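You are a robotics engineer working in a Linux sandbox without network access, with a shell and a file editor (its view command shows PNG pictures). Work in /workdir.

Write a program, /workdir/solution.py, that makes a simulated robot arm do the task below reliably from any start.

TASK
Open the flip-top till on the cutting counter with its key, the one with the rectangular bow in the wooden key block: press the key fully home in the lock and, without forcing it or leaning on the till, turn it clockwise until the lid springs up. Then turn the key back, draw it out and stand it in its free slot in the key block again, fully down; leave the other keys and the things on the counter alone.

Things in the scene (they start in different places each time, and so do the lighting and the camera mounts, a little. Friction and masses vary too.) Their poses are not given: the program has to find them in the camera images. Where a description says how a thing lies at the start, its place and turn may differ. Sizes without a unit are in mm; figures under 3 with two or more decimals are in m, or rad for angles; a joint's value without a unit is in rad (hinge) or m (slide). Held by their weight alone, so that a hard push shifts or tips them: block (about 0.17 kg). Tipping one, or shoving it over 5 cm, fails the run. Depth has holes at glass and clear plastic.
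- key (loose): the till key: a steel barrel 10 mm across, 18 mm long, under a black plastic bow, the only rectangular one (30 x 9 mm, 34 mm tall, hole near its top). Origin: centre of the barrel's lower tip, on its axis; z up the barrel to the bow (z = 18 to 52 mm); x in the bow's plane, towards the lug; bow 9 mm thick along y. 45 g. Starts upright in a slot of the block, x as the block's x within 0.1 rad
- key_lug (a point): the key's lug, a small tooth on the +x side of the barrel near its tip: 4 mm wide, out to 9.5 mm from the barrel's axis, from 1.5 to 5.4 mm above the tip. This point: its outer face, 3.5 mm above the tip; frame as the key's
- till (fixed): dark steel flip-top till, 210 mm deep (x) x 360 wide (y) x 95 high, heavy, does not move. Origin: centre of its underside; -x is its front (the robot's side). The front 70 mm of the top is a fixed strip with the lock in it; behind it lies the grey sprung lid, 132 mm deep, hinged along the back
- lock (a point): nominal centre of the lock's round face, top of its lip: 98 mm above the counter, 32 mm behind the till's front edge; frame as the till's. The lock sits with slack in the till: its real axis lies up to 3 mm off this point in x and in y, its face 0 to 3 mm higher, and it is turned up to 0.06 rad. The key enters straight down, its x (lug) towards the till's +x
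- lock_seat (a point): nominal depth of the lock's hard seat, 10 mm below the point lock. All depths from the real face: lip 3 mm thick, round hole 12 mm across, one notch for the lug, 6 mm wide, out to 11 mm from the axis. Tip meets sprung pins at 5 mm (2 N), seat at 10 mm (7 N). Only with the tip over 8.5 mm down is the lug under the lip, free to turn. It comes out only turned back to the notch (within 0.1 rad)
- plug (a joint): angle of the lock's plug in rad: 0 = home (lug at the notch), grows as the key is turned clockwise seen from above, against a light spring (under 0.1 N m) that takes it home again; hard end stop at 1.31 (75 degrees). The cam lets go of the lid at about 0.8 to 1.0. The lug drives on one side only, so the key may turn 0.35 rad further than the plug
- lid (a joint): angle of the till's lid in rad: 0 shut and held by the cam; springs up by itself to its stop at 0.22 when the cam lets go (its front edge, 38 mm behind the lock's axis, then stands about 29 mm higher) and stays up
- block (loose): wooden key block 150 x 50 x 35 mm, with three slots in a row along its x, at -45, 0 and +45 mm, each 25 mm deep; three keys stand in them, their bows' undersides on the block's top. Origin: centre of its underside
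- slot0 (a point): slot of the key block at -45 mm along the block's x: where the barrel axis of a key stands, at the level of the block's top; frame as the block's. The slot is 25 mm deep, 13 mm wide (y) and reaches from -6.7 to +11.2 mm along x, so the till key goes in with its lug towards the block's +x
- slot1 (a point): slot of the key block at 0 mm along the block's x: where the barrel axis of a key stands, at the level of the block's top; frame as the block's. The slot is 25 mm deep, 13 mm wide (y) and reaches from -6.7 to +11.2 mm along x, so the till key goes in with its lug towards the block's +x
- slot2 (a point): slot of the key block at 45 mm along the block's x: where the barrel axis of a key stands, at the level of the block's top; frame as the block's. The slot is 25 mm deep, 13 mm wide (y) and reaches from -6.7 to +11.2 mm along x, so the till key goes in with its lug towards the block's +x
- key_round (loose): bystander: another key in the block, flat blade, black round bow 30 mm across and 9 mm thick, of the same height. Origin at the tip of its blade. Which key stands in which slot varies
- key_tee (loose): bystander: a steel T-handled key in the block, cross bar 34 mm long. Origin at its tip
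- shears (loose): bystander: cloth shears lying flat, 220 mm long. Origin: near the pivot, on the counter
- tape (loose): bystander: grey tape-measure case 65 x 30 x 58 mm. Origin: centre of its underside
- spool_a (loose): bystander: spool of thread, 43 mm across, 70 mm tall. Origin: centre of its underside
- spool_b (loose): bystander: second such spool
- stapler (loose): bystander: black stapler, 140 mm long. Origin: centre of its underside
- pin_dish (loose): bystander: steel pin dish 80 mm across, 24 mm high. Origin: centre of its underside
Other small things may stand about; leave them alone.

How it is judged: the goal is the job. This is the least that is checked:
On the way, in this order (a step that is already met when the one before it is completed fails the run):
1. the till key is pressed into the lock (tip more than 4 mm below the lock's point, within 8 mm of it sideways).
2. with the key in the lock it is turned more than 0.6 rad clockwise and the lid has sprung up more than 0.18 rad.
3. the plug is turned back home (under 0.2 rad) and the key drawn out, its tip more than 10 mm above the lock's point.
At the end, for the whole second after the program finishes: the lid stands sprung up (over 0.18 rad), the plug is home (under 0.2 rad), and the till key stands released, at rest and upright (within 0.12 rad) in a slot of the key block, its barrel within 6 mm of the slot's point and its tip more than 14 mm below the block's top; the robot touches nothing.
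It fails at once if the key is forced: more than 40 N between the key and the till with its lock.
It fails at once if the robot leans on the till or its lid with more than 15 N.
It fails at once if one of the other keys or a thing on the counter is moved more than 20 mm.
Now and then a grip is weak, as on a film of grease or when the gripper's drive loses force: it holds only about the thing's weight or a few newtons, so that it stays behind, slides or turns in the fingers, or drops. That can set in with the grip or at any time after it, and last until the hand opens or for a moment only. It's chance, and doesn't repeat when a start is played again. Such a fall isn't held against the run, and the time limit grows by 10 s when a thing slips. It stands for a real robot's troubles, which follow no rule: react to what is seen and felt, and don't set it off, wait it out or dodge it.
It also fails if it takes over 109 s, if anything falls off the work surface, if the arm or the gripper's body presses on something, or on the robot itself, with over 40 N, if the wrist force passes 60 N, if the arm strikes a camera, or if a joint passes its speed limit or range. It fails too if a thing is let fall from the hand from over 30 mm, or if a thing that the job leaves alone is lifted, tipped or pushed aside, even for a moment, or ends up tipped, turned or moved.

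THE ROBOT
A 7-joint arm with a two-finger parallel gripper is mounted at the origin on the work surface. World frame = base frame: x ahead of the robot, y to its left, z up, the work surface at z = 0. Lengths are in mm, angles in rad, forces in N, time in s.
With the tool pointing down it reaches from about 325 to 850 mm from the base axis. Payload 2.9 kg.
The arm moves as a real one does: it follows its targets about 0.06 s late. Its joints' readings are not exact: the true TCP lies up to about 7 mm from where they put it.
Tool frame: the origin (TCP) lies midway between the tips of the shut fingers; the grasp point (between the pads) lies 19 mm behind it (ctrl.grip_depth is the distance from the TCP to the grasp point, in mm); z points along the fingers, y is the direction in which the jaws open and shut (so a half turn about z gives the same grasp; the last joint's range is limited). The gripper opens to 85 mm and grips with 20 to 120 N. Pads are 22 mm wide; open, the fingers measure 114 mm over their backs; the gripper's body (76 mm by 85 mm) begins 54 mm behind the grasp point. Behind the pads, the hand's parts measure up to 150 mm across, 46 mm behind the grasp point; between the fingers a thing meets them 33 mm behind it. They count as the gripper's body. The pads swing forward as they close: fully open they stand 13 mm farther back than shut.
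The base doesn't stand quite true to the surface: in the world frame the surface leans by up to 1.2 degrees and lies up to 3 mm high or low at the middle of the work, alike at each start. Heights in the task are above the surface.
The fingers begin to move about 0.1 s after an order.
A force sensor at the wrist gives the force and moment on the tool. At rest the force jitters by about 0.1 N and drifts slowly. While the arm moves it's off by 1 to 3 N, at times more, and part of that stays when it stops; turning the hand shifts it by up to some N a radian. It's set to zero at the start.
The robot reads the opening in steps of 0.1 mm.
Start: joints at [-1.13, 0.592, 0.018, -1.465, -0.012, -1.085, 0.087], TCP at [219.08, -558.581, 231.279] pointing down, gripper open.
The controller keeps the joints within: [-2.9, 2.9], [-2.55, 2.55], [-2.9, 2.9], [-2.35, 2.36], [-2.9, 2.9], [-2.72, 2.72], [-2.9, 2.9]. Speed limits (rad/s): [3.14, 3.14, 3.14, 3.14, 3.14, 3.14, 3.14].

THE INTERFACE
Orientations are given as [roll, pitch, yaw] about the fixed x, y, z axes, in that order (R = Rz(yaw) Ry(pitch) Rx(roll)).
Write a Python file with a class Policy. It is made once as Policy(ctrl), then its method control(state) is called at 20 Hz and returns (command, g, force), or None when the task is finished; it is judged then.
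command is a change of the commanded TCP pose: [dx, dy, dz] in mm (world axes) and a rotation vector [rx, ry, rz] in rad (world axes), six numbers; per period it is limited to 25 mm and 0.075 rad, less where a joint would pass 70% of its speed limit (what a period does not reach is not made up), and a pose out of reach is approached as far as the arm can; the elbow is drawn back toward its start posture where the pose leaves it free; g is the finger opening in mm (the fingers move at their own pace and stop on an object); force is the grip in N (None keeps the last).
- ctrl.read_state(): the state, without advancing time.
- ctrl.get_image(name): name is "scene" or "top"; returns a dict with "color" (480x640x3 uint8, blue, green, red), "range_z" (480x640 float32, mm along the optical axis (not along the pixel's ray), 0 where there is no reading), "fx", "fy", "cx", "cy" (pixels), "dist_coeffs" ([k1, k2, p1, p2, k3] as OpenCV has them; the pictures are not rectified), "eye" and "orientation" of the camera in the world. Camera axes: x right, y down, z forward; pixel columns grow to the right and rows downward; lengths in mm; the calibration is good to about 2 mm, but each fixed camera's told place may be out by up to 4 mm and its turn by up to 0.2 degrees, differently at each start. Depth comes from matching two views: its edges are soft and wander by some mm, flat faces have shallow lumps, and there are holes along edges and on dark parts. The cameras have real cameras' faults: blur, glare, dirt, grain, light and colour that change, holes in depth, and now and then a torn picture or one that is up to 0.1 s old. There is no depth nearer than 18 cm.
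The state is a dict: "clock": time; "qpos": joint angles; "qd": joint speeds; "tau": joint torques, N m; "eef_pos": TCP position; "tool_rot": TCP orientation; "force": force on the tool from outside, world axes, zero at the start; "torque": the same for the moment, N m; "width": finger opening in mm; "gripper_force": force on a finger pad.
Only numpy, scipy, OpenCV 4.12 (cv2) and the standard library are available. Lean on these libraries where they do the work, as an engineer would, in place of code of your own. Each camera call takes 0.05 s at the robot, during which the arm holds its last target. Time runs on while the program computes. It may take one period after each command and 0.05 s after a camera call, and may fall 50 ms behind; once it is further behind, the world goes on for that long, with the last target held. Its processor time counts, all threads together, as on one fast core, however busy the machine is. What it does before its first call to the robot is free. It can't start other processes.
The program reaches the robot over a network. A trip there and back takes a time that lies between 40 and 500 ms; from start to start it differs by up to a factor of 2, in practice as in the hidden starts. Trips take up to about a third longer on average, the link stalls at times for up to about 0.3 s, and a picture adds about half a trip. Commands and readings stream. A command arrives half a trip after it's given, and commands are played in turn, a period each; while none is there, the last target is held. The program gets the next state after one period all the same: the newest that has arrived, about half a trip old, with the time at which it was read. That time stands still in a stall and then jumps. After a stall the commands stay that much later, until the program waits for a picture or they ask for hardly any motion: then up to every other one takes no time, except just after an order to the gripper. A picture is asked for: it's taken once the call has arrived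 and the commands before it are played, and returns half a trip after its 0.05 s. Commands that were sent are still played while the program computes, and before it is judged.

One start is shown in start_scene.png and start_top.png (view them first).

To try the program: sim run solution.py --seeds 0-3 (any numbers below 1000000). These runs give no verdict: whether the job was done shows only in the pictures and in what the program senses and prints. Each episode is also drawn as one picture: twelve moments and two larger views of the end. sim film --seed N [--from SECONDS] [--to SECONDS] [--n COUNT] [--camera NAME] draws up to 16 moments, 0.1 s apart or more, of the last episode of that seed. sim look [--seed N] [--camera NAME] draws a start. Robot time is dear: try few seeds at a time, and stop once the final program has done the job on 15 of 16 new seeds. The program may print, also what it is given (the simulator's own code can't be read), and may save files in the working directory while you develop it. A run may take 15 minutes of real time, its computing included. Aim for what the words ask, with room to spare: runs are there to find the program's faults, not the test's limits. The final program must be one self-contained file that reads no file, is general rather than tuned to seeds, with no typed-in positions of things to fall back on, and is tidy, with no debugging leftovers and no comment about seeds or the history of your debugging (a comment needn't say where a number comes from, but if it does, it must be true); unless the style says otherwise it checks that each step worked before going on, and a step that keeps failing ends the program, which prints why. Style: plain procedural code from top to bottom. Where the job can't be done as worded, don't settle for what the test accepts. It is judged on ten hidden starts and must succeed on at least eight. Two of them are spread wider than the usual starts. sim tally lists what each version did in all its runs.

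View /workdir/start_scene.png

View /workdir/start_top.png

```bash
cd /workdir; ls -la; sim --help; sim run --help; sim look --help; sim film --help; nproc; python3 -c "import cv2,scipy,matplotlib;print(cv2.__version__)"
```

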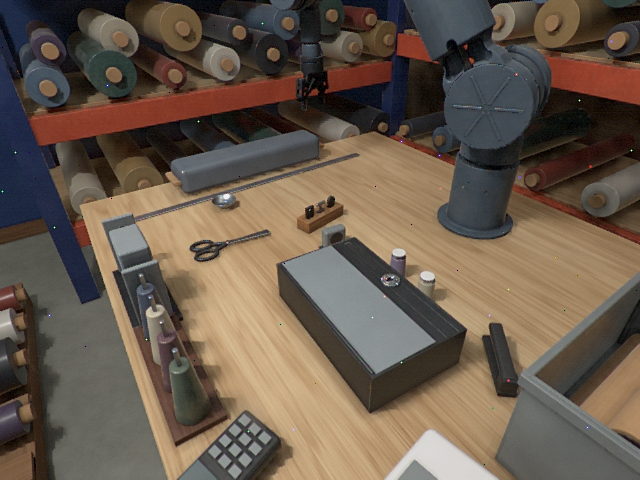

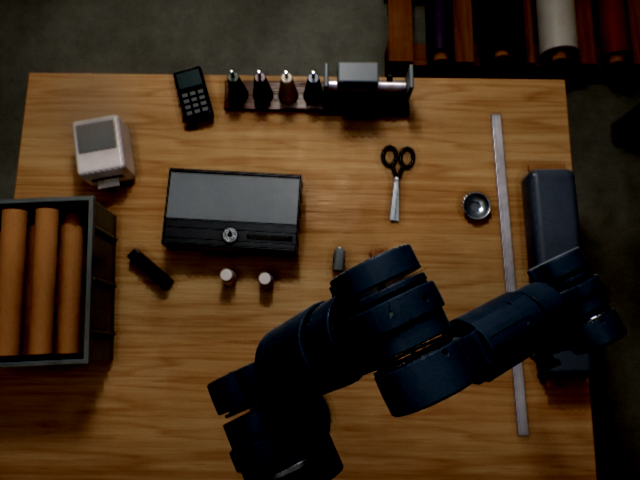

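```text
total 800
drwxr-xr-x  3 agent agent   4096 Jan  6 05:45 .
drwxr-xr-x 23 root  root    4096 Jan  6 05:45 ..
drwxr-xr-x  2 agent agent   4096 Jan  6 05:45 pics
-rw-r--r--  1 agent agent 493638 Jan  1  1970 start_scene.png
-rw-r--r--  1 agent agent 307521 Jan  1  1970 start_top.png
usage: sim [-h] {run,look,film,tally} ...

positional arguments:
  {run,look,film,tally}

options:
  -h, --help            show this help message and exit
usage: sim run [-h] [--seeds SEEDS] [--film] program

positional arguments:
  program

options:
  -h, --help     show this help message and exit
  --seeds SEEDS
  --film
usage: sim look [-h] [--seed SEED] [--camera CAMERA]

options:
  -h, --help       show this help message and exit
  --seed SEED
  --camera CAMERA
usage: sim film [-h] [--seed SEED] [--from START] [--to STOP] [--n N]
                [--camera CAMERA]

options:
  -h, --help       show this help message and exit
  --seed SEED
  --from START
  --to STOP
  --n N
  --camera CAMERA
4
Traceback (most recent call last):
  File "<string>", line 1, in <module>
    import cv2,scipy,matplotlib;print(cv2.__version__)
    ^^^^^^^^^^^^^^^^^^^^^^^^^^^
ModuleNotFoundError: No module named 'matplotlib'
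```

```bash
cd /workdir; mkdir -p d; cat > probe.py <<'E'
import numpy as np, pickle, time, os
class Policy:
    def __init__(s, ctrl):
        s.c=ctrl; s.g=s.run()
    def control(s, st):
        s.st=st
        return next(s.g,None)
    def run(s):
        print(s.st, [a for a in dir(s.c) if a[0]!='_'], s.c.grip_depth)
        out={'st':s.st}
        out['a']={n:[s.c.get_image(n) for i in range(2)] for n in ('scene','top')}
        print(s.c.read_state()['clock'])
        for i in range(25):
            yield [-12,0,4,0,0,0],85,None
            print(s.st['clock'],s.st['eef_pos'],s.st['force'])
        for i in range(15):
            yield [0,0,0,0,0,0],85,None
            print(s.st['clock'],s.st['eef_pos'],s.st['force'])
        out['b']={n:[s.c.get_image(n) for i in range(6)] for n in ('scene','top')}
        for n in ('scene','top'):
            print({k:v for k,v in out['b'][n][0].items() if k not in('color','range_z')})
        pickle.dump(out,open('d/p_%d.pkl'%(abs(out['b']['top'][0]['eye'][0])*1000),'wb'))
E
time sim run probe.py --seeds 0; ls d pics
```

```text
seed 0: ran (8.33 s)
  peaks (forces smoothed over 0.04 s; joint_speed as a share of its limit): {'wrist_N': 4.37, 'joint_speed': 0.14}
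  printed:
    {'clock': 0.0, 'qpos': array([-1.13022967,  0.59201185,  0.01995494, -1.47134651, -0.01049676,
           -1.08491864,  0.08720439]), 'qd': array([-6.02399590e-03, -1.44366184e-03, -4.87802626e-03, -5.42714290e-04,
           -8.56853107e-04,  2.34815144e-03, -6.93466724e-05]), 'tau': array([-1.42953539e+00, -1.25293173e+02, -7.10142512e+00,  2.28142368e+01,
           -1.79924829e+00, -5.81991556e-02,  5.72449194e-02]), 'eef_pos': array([ 218.9223964 , -555.03412884,  228.86650192]), 'tool_rot': array([-3.14028572,  0.00669914, -1.19591351]), 'force': array([0., 0., 0.]), 'torque': array([-0.00202664, -0.0013109 , -0.00304838]), 'gripper_force': 0.0, 'width': 85.422} ['MotionError', 'get_image', 'grip_depth', 'read_state'] 18.700000000000003
    1.175
    1.2167 [ 218.91336875 -555.04298139  228.92200159] [ 0.03444177 -0.03612087 -0.16249007]
    1.275 [ 218.90150402 -555.04960469  228.92713624] [ 0.09637434 -0.2310064  -0.05467802]
    1.325 [ 218.89706414 -555.04424339  228.92163263] [ 0.01283428 -0.19563632 -0.17051239]
    1.35 [ 218.90025669 -555.04620234  228.92337877] [ 0.16669544 -0.36939312  0.01665757]
    1.4083 [ 218.95410828 -555.01431638  228.95081826] [ 0.27411161  0.30759008 -0.60867859]
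    1.4667 [ 216.08022941 -555.80834411  230.81527881] [ 5.10543361  0.5220424  -2.26110431]
    1.525 [ 201.50600915 -558.70782331  236.88528941] [-0.42679522  0.82641805  0.09183865]
    1.575 [ 186.60445059 -560.23413072  242.79155711] [-1.71894834 -0.10054814  0.1064299 ]
    1.625 [ 173.4239936  -560.12130881  247.92023355] [-0.22640247  1.54993344  1.27729084]
    1.675 [ 161.30222546 -560.31225018  252.75155312] [-0.39920827 -0.61670315 -0.0447496 ]
    1.725 [ 149.3320983  -560.55204191  257.09913538] [ 0.60229903  1.20604152 -0.61207555]
    1.775 [ 137.39122518 -560.63234997  261.06926327] [-0.49333407  1.5768164  -0.79222317]
    1.825 [ 125.55576037 -560.80640989  264.94374647] [-1.06245726  0.31396645  0.35124061]
    1.875 [ 115.1934116  -560.81866305  268.46300443] [ 0.91585766 -0.09220689 -0.13394796]
    1.9167 [ 105.90861569 -560.71513173  271.39825549] [2.03913923 0.09276944 0.14558875]
    1.9667 [  93.38265536 -560.6920808   275.27924662] [ 1.2505204  -1.29031454 -0.39685928]
    2.025 [  78.71021729 -559.99419836  279.57781384] [ 0.87899193  0.3802175  -0.73032376]
    2.075 [  66.38448704 -558.92944608  282.86603781] [ 0.05108845 -0.17664232 -0.39645493]
    2.125 [  54.02654208 -557.44331905  285.86765833] [-1.14747527  0.32877232  0.21739359]
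    2.175 [  41.7648235  -555.73827157  288.71060161] [-1.60513393  0.87090899 -0.51513288]
    2.225 [  29.77740078 -555.33148638  292.25770255] [-0.92190483 -0.16758926  0.19793289]
    2.275 [  17.82912962 -555.55156016  296.38844303] [1.05570235 1.09837328 0.4406172 ]
    2.3167 [   7.88073807 -555.86955521  299.89962148] [-0.58126813  1.60678948  1.81502284]
    2.375 [  -6.06093844 -556.05209431  304.60708042] [-1.20359433 -0.34684211 -0.12785836]
    2.425 [ -18.02194497 -556.13956481  308.61290337] [ 0.01423697  0.3503678  -1.26605195]
    2.475 [ -29.9780132  -556.2057017   312.59898336] [-0.8451615   0.64492057 -0.45990202]
    2.525 [ -41.94187445 -556.289303    316.56422051] [-1.5545997  -0.35192006 -0.25817838]
    2.5583 [ -49.90924094 -556.34742174  319.2077625 ] [-0.1888676   0.12085085  0.6011395 ]
    2.625 [ -65.84121275 -556.45429521  324.5074733 ] [ 0.38990392 -0.61162451 -0.37200827]
    2.675 [ -77.93796438 -556.58531472  328.42793386] [-2.08909913 -0.0163514   0.24285178]
    2.7167 [ -83.91574432 -556.36038696  330.27100338] [-5.23190449  2.1446177  -0.01656778]
    2.7667 [ -81.54185268 -557.1785131   330.49421341] [ 0.70938008  1.44567814 -0.8422496 ]
    2.8083 [ -78.95743689 -557.66465933  330.07955545] [ 3.53550635 -0.75807973 -0.63810137]
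    2.875 [ -82.66285878 -556.7479351   330.23027116] [-2.06517573  0.12039566 -0.32459052]
    2.925 [ -82.01266336 -556.67282899  330.56887366] [-0.06814566  0.50986285 -0.44847089]
    2.975 [ -79.72693556 -557.47203919  330.96013197] [ 2.24794491 -0.54515917 -0.23186511]
    3.025 [ -81.45409972 -557.53070318  331.47024309] [-0.4867088  -0.60923854  0.8207211 ]
    3.075 [ -82.3752805  -557.53647151  331.69488831] [-1.23167347  0.91723865  0.11205628]
    3.125 [ -80.56055405 -558.04689597  331.59391108] [ 0.99880056  0.08215395 -0.64674929]
    3.175 [ -80.25113631 -558.25673405  331.59036761] [ 0.0160598  -0.24409065 -0.57687679]
    {'fx': 413.59999999999997, 'fy': 413.59999999999997, 'cx': 319.5, 'cy': 239.5, 'dist_coeffs': array([-0.,  0.,  0.,  0.,  0.]), 'eye': array([960.49144645, 609.53693028, 648.60442577]), 'orientation': array([-2.18692074, -0.02024171,  2.56977454])}
    {'fx': 606.52, 'fy': 605.8133333333333, 'cx': 315.26, 'cy': 224.84666666666666, 'dist_coeffs': array([0., 0., 0., 0., 0.]), 'eye': array([ 171.47465704,  -95.58368797, 1682.77858934]), 'orientation': array([-2.92852714,  0.01637862, -1.55063367])}
seed 0 drawn, picture: /workdir/pics/film_1_0.png
1 run
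d:
p_171474.pkl

pics:
film_1_0.png

real	0m17.039s
user	0m0.022s
sys	0m0.009s
```

```bash
cd /workdir; cat > v.py <<'E'
import pickle,numpy as np,cv2
o=pickle.load(open('d/p_171474.pkl','rb'))
def crop(n,x,y,r=40,k=6):
    L=o['b'][n]
    one=L[0]['color']; av=np.mean([i['color'] for i in L],0).astype(np.uint8)
    d=L[0]['range_z'][y-r:y+r,x-r:x+r]; m=np.median(d[d>0])
    dd=cv2.applyColorMap(np.clip((d-m)*1.5+128,0,255).astype(np.uint8),cv2.COLORMAP_JET); dd[d==0]=0
    g=lambda a:(255*(a/255.)**0.7).astype(np.uint8)
    return np.hstack([cv2.resize(a,None,fx=k,fy=k,interpolation=cv2.INTER_CUBIC) for a in(g(one[y-r:y+r,x-r:x+r]),g(av[y-r:y+r,x-r:x+r]),dd)])
cv2.imwrite('v.png',np.vstack([crop('scene',320,215,30,7),crop('scene',390,280,30,7),crop('top',230,235,30,7),crop('top',385,272,30,7)]))
cv2.imwrite('v2.png',o['b']['top'][0]['color'])
E
python3 v.py
```

View /workdir/v.png

View /workdir/pics/film_1_0.png

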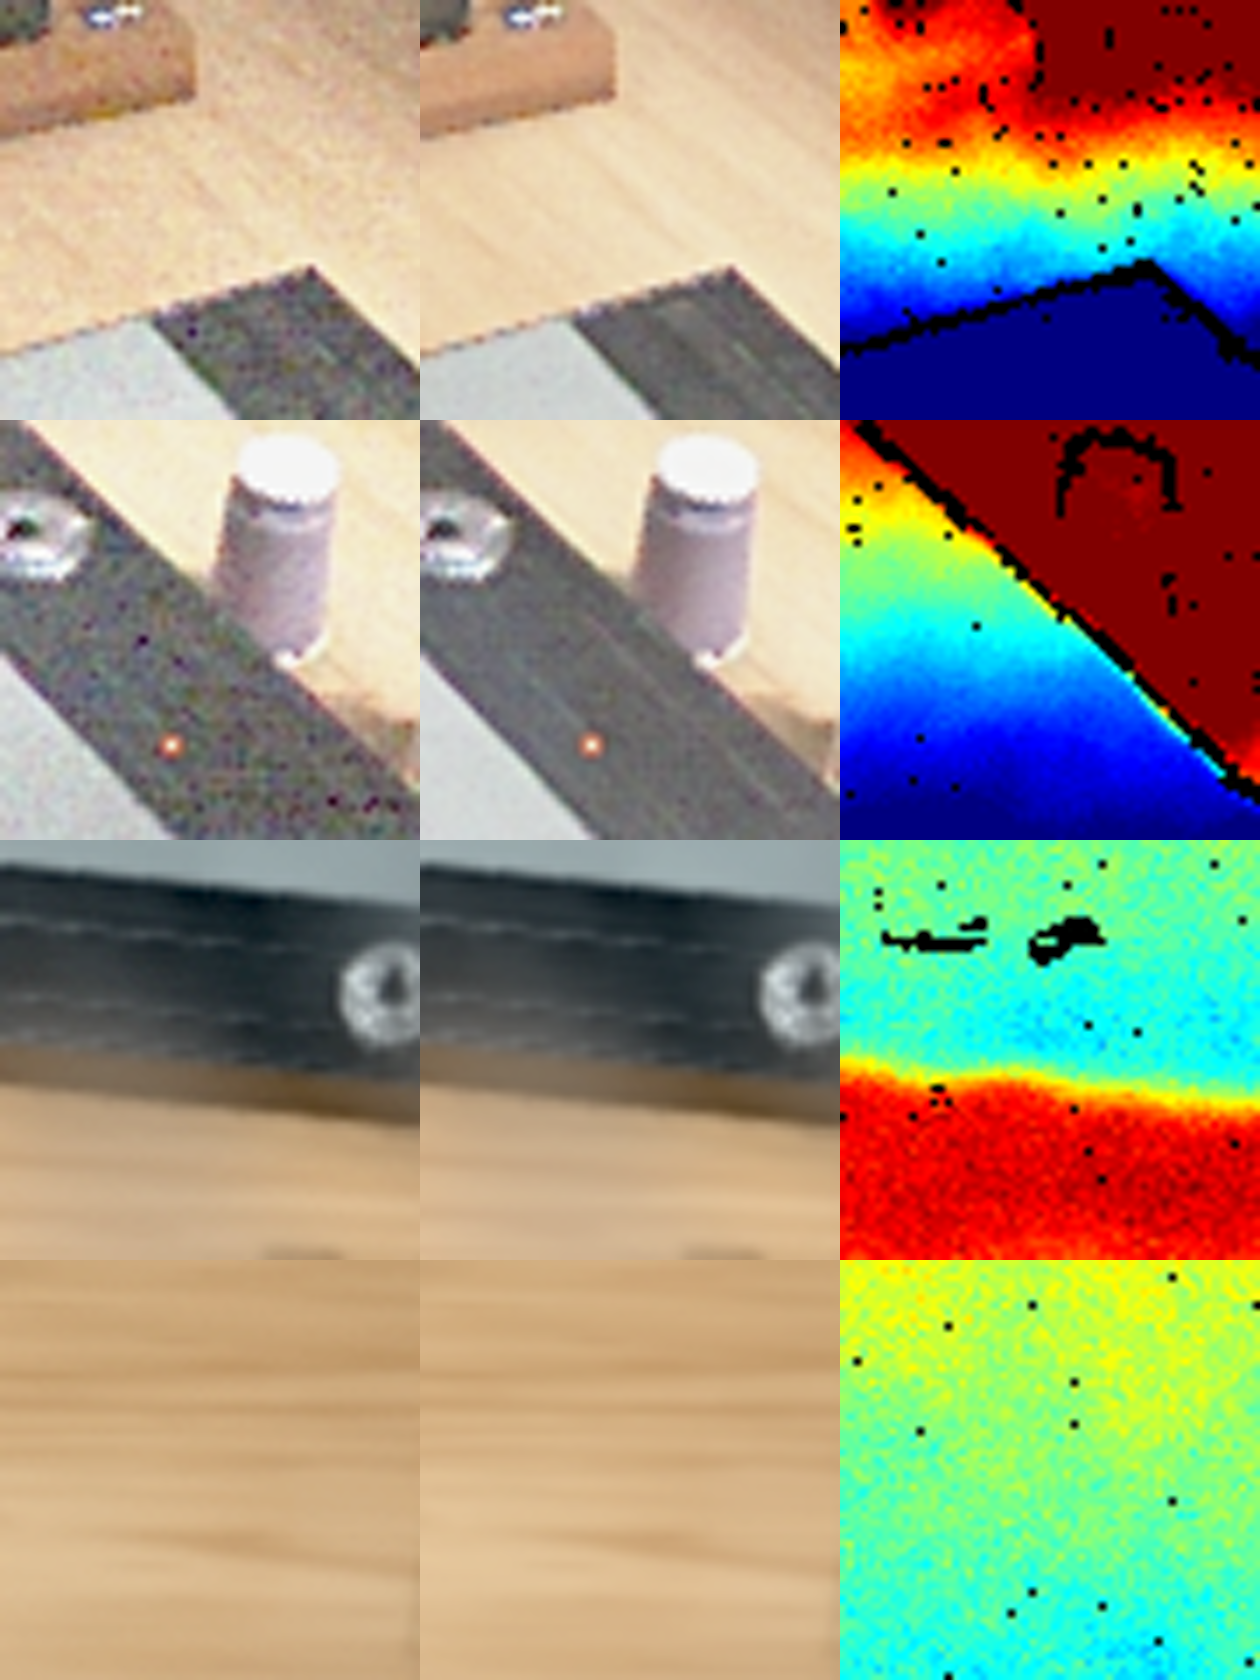

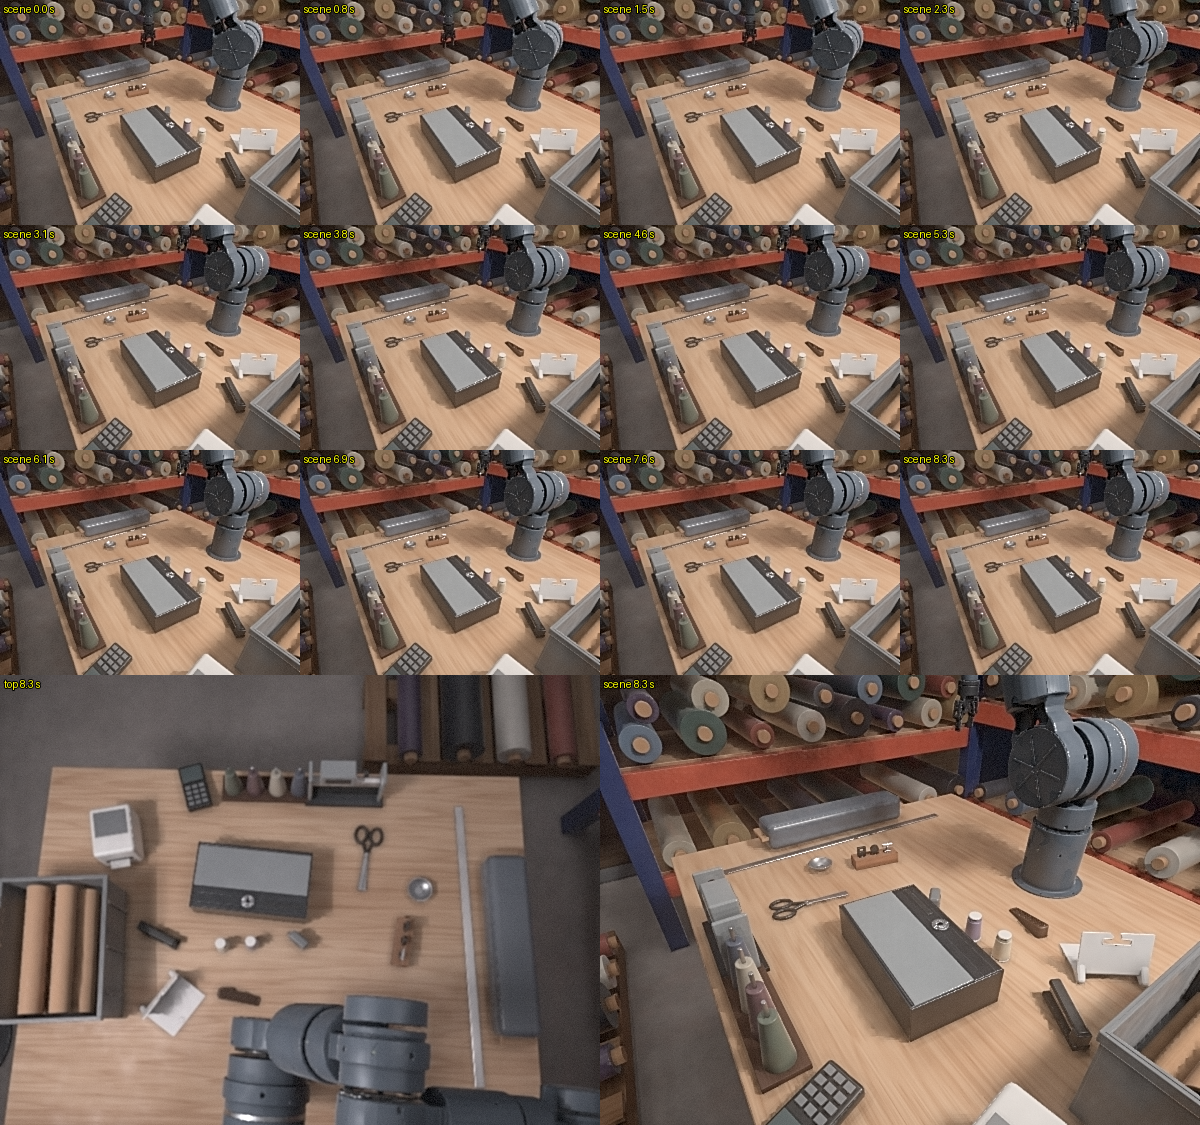

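```bash
cd /workdir; cat > probe.py <<'E'
import numpy as np, pickle, time, os
class Policy:
    def __init__(s, ctrl):
        s.c=ctrl; s.g=s.run()
    def control(s, st):
        s.st=st
        return next(s.g,None)
    def run(s):
        out={'st':s.st}
        for i in range(20):
            w=np.sin(np.pi*(i+.5)/20)*1.57
            yield [-10*w,0,2*w,0,0,0],85,None
        out['b']={n:[s.c.get_image(n) for i in range(4)] for n in ('scene','top')}
        fn='d/p_%d.pkl'%(abs(out['b']['top'][0]['eye'][0])*1000)
        print(fn)
        pickle.dump(out,open(fn,'wb'))
E
sim run probe.py --seeds 1-11 > log.txt; cat log.txt | grep -E "ran|pkl"; python3 - <<'E'
import re,os
t=open('/workdir/log.txt').read()
for s,f in re.findall(r'seed (\d+): ran.*?(d/p_\d+.pkl)',t,re.S): os.rename(f,'d/s%s.pkl'%s)
os.rename('d/p_171474.pkl','d/s0.pkl')
import pickle,cv2,numpy as np
for n in('top','scene'):
    I=[cv2.resize(pickle.load(open('d/s%d.pkl'%i,'rb'))['b'][n][0]['color'],None,fx=.75,fy=.75,interpolation=cv2.INTER_AREA) for i in range(12)]
    cv2.imwrite('v_%s.png'%n,np.vstack([np.hstack(I[i:i+3]) for i in(0,3,6,9)]))
E
```

View /workdir/v_top.png

View /workdir/v_scene.png

```text
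seed 1: ran (4.9 s)
    d/p_173240.pkl
seed 2: ran (4.48 s)
    d/p_169301.pkl
seed 3: ran (4.5 s)
    d/p_198575.pkl
seed 4: ran (5.33 s)
    d/p_189620.pkl
seed 5: ran (5.59 s)
    d/p_176171.pkl
seed 6: ran (5.19 s)
    d/p_168723.pkl
seed 7: ran (4.42 s)
    d/p_158637.pkl
seed 8: ran (5.33 s)
    d/p_172351.pkl
seed 9: ran (5.4 s)
    d/p_185739.pkl
seed 10: ran (5.04 s)
    d/p_168481.pkl
seed 11: ran (5.19 s)
    d/p_184781.pkl
```

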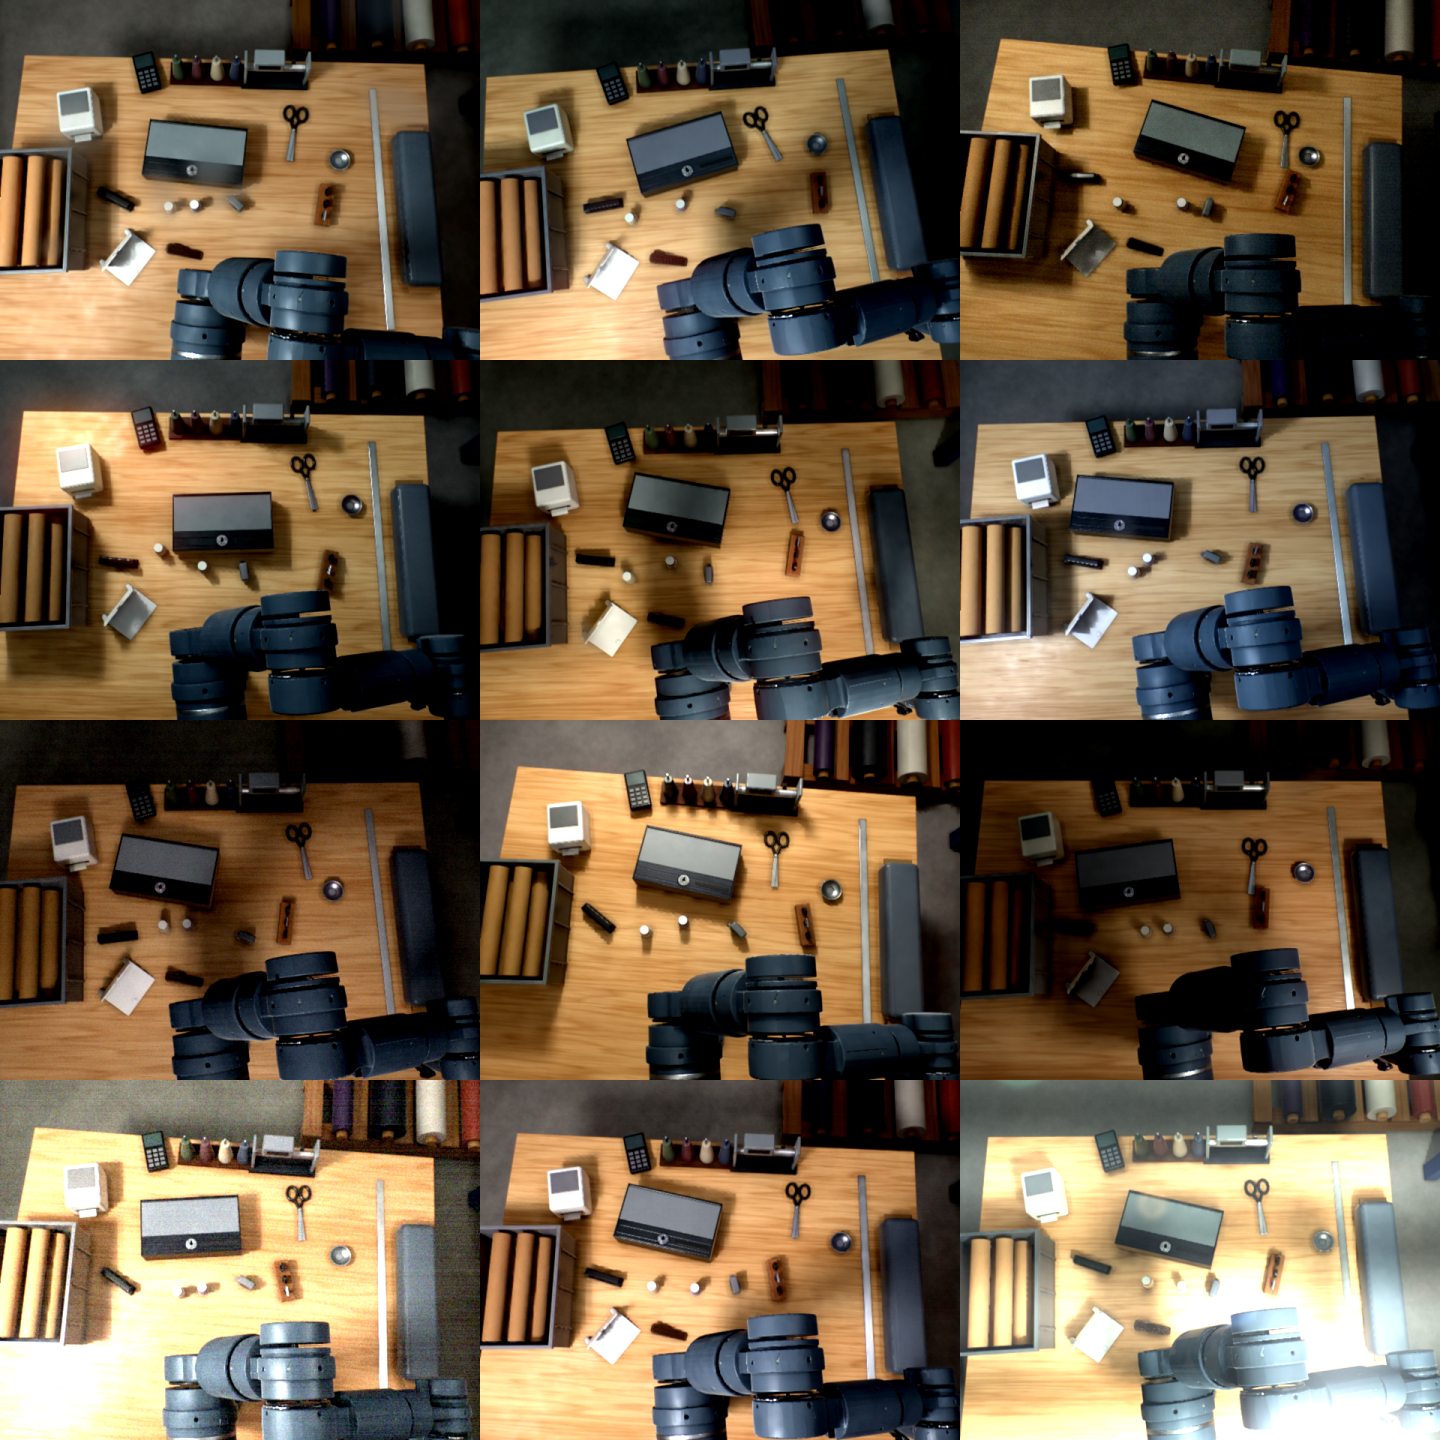

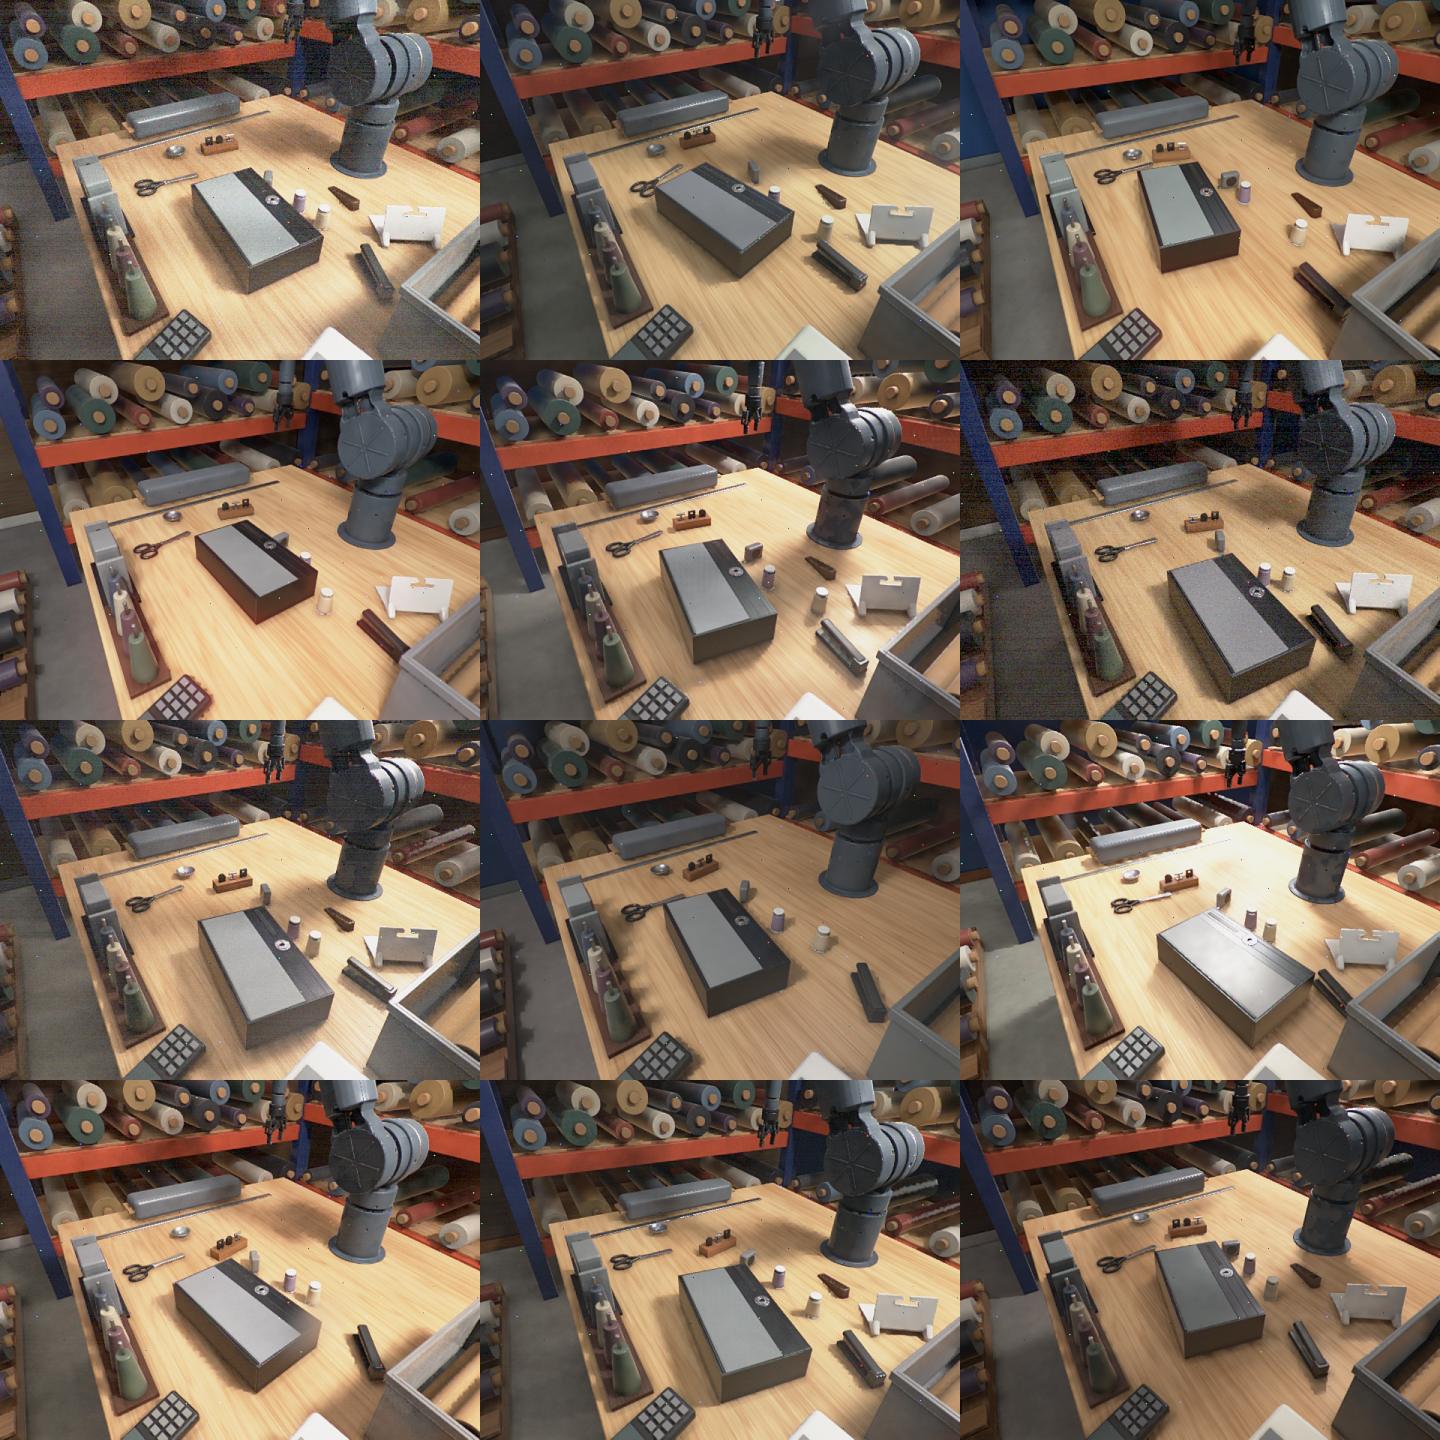

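```bash
cd /workdir; cat > per.py <<'E'
import numpy as np, cv2, pickle
from scipy.spatial.transform import Rotation
from scipy import ndimage, optimize
def load(i): return pickle.load(open('d/s%d.pkl'%i,'rb'))['b']
def merge(shots):
    s=shots[0]
    d=np.array([x['range_z'] for x in shots]); n=(d>0).sum(0)
    return dict(color=np.median([x['color'] for x in shots],0).astype(np.float32),depth=d.sum(0)/np.maximum(n,1),
      K=np.array([[s['fx'],0,s['cx']],[0,s['fy'],s['cy']],[0,0,1]]),dist=np.array(s['dist_coeffs'],float),eye=np.array(s['eye']),R=Rotation.from_euler('xyz',s['orientation']).as_matrix())
def project(v,P):
    P=np.asarray(P,float); c=(P-v['eye'])@v['R']
    return c[...,:2]/c[...,2:]*np.diag(v['K'])[:2]+v['K'][:2,2]
def cloud(v):
    r,c=np.nonzero(v['depth']>0); z=v['depth'][r,c]
    n=(np.c_[c,r]-v['K'][:2,2])/np.diag(v['K'])[:2]
    return (np.c_[n,np.ones(len(z))]*z[:,None])@v['R'].T+v['eye']
def plane(P):
    Q=P[(P[:,0]>200)&(P[:,0]<850)&(abs(P[:,1])<550)&(abs(P[:,2])<30)][::5]
    A=np.c_[Q[:,:2],np.ones(len(Q))]; k=np.ones(len(Q),bool)
    for t in(12,8,5,4,4):
        p=np.linalg.lstsq(A[k],Q[k,2],rcond=None)[0]; k=abs(A@p-Q[:,2])<t
    return p
def hmap(P,p,c=4):
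    h=P[:,2]-P[:,:2]@p[:2]-p[2]
    i=np.round((P[:,:2]-[150,-700])/c).astype(int); k=(i>=0).all(1)&(i<[200,350]).all(1)&(h<200)
    H=np.full((200,350),-99.); np.maximum.at(H,(i[k,0],i[k,1]),h[k]); return H
E
cat > v.py <<'E'
from per import *
out=[]
for i in range(12):
    o=load(i); row=[]
    for n in('top','scene'):
        v=merge(o[n]); P=cloud(v); p=plane(P); H=hmap(P,p)
        print(i,n,v['eye'].round(),v['K'][0,0],v['dist'],(p[:2]*1000).round(1),(p@[500,-100,1]).round(1))
        c=cv2.applyColorMap(np.clip(H*2+30,0,255).astype(np.uint8),cv2.COLORMAP_TURBO); c[H<-90]=0
        row.append(cv2.resize(c,None,fx=2,fy=2,interpolation=0))
    out.append(np.hstack(row))
cv2.imwrite('v.png',np.vstack([out[i] for i in(1,3,8,11)]))
E
python3 v.py
```

View /workdir/v.png

```text
0 top [ 171.  -96. 1683.] 606.52 [0. 0. 0. 0. 0.] [-7.9 19.4] 5.3
0 scene [960. 610. 649.] 413.59999999999997 [-0.  0.  0.  0.  0.] [-5.3 22.6] -0.1
1 top [ 173.  -75. 1667.] 606.52 [0. 0. 0. 0. 0.] [-3.1 24.2] 6.5
1 scene [944. 630. 651.] 413.59999999999997 [-0.  0.  0.  0.  0.] [-3.2 21. ] -6.5
2 top [ 169. -103. 1665.] 606.52 [0. 0. 0. 0. 0.] [-1.4 20.5] 3.4
2 scene [934. 634. 646.] 413.59999999999997 [-0.  0.  0.  0.  0.] [-5.8 22.3] -1.3
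3 top [ 199. -107. 1698.] 606.52 [0. 0. 0. 0. 0.] [-6.3 17. ] 2.7
3 scene [950. 634. 646.] 413.59999999999997 [-0.  0.  0.  0.  0.] [-4.4 19.4] 1.1
4 top [ 190. -105. 1691.] 606.52 [0. 0. 0. 0. 0.] [-5.4 22.5] -1.6
4 scene [974. 625. 638.] 413.59999999999997 [-0.  0.  0.  0.  0.] [-7.4 18.9] 3.7
5 top [ 176.  -96. 1698.] 606.52 [0. 0. 0. 0. 0.] [-3.4 20.8] 3.9
5 scene [972. 630. 646.] 413.59999999999997 [-0.  0.  0.  0.  0.] [-5.1 18.4] 3.4
6 top [ 169.  -91. 1663.] 606.52 [0. 0. 0. 0. 0.] [-3.8 18.6] 4.0
6 scene [962. 636. 654.] 413.59999999999997 [-0.  0.  0.  0.  0.] [-3.8 21. ] 3.7
7 top [ 159.  -95. 1674.] 606.52 [0. 0. 0. 0. 0.] [-2.4 18.5] 3.8
7 scene [936. 615. 625.] 413.59999999999997 [-0.  0.  0.  0.  0.] [-6.5 20.8] 2.8
8 top [ 172.  -81. 1699.] 606.52 [0. 0. 0. 0. 0.] [-6.4 19.5] 5.5
8 scene [959. 647. 645.] 413.59999999999997 [-0.  0.  0.  0.  0.] [-2.5 16.7] 2.2
9 top [ 186. -102. 1682.] 606.52 [0. 0. 0. 0. 0.] [-3.5 19.1] 1.9
9 scene [933. 628. 653.] 413.59999999999997 [-0.  0.  0.  0.  0.] [-3.7 22.2] -1.5
10 top [ 168. -102. 1687.] 606.52 [0. 0. 0. 0. 0.] [-8.9 24. ] -9.8
10 scene [971. 621. 627.] 413.59999999999997 [-0.  0.  0.  0.  0.] [-3.3 21.9] -4.4
11 top [ 185.  -95. 1700.] 606.52 [0. 0. 0. 0. 0.] [-7.3 20.1] -6.9
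11 scene [943. 624. 658.] 413.59999999999997 [-0.  0.  0.  0.  0.] [-6.5 19.6] -2.4
```

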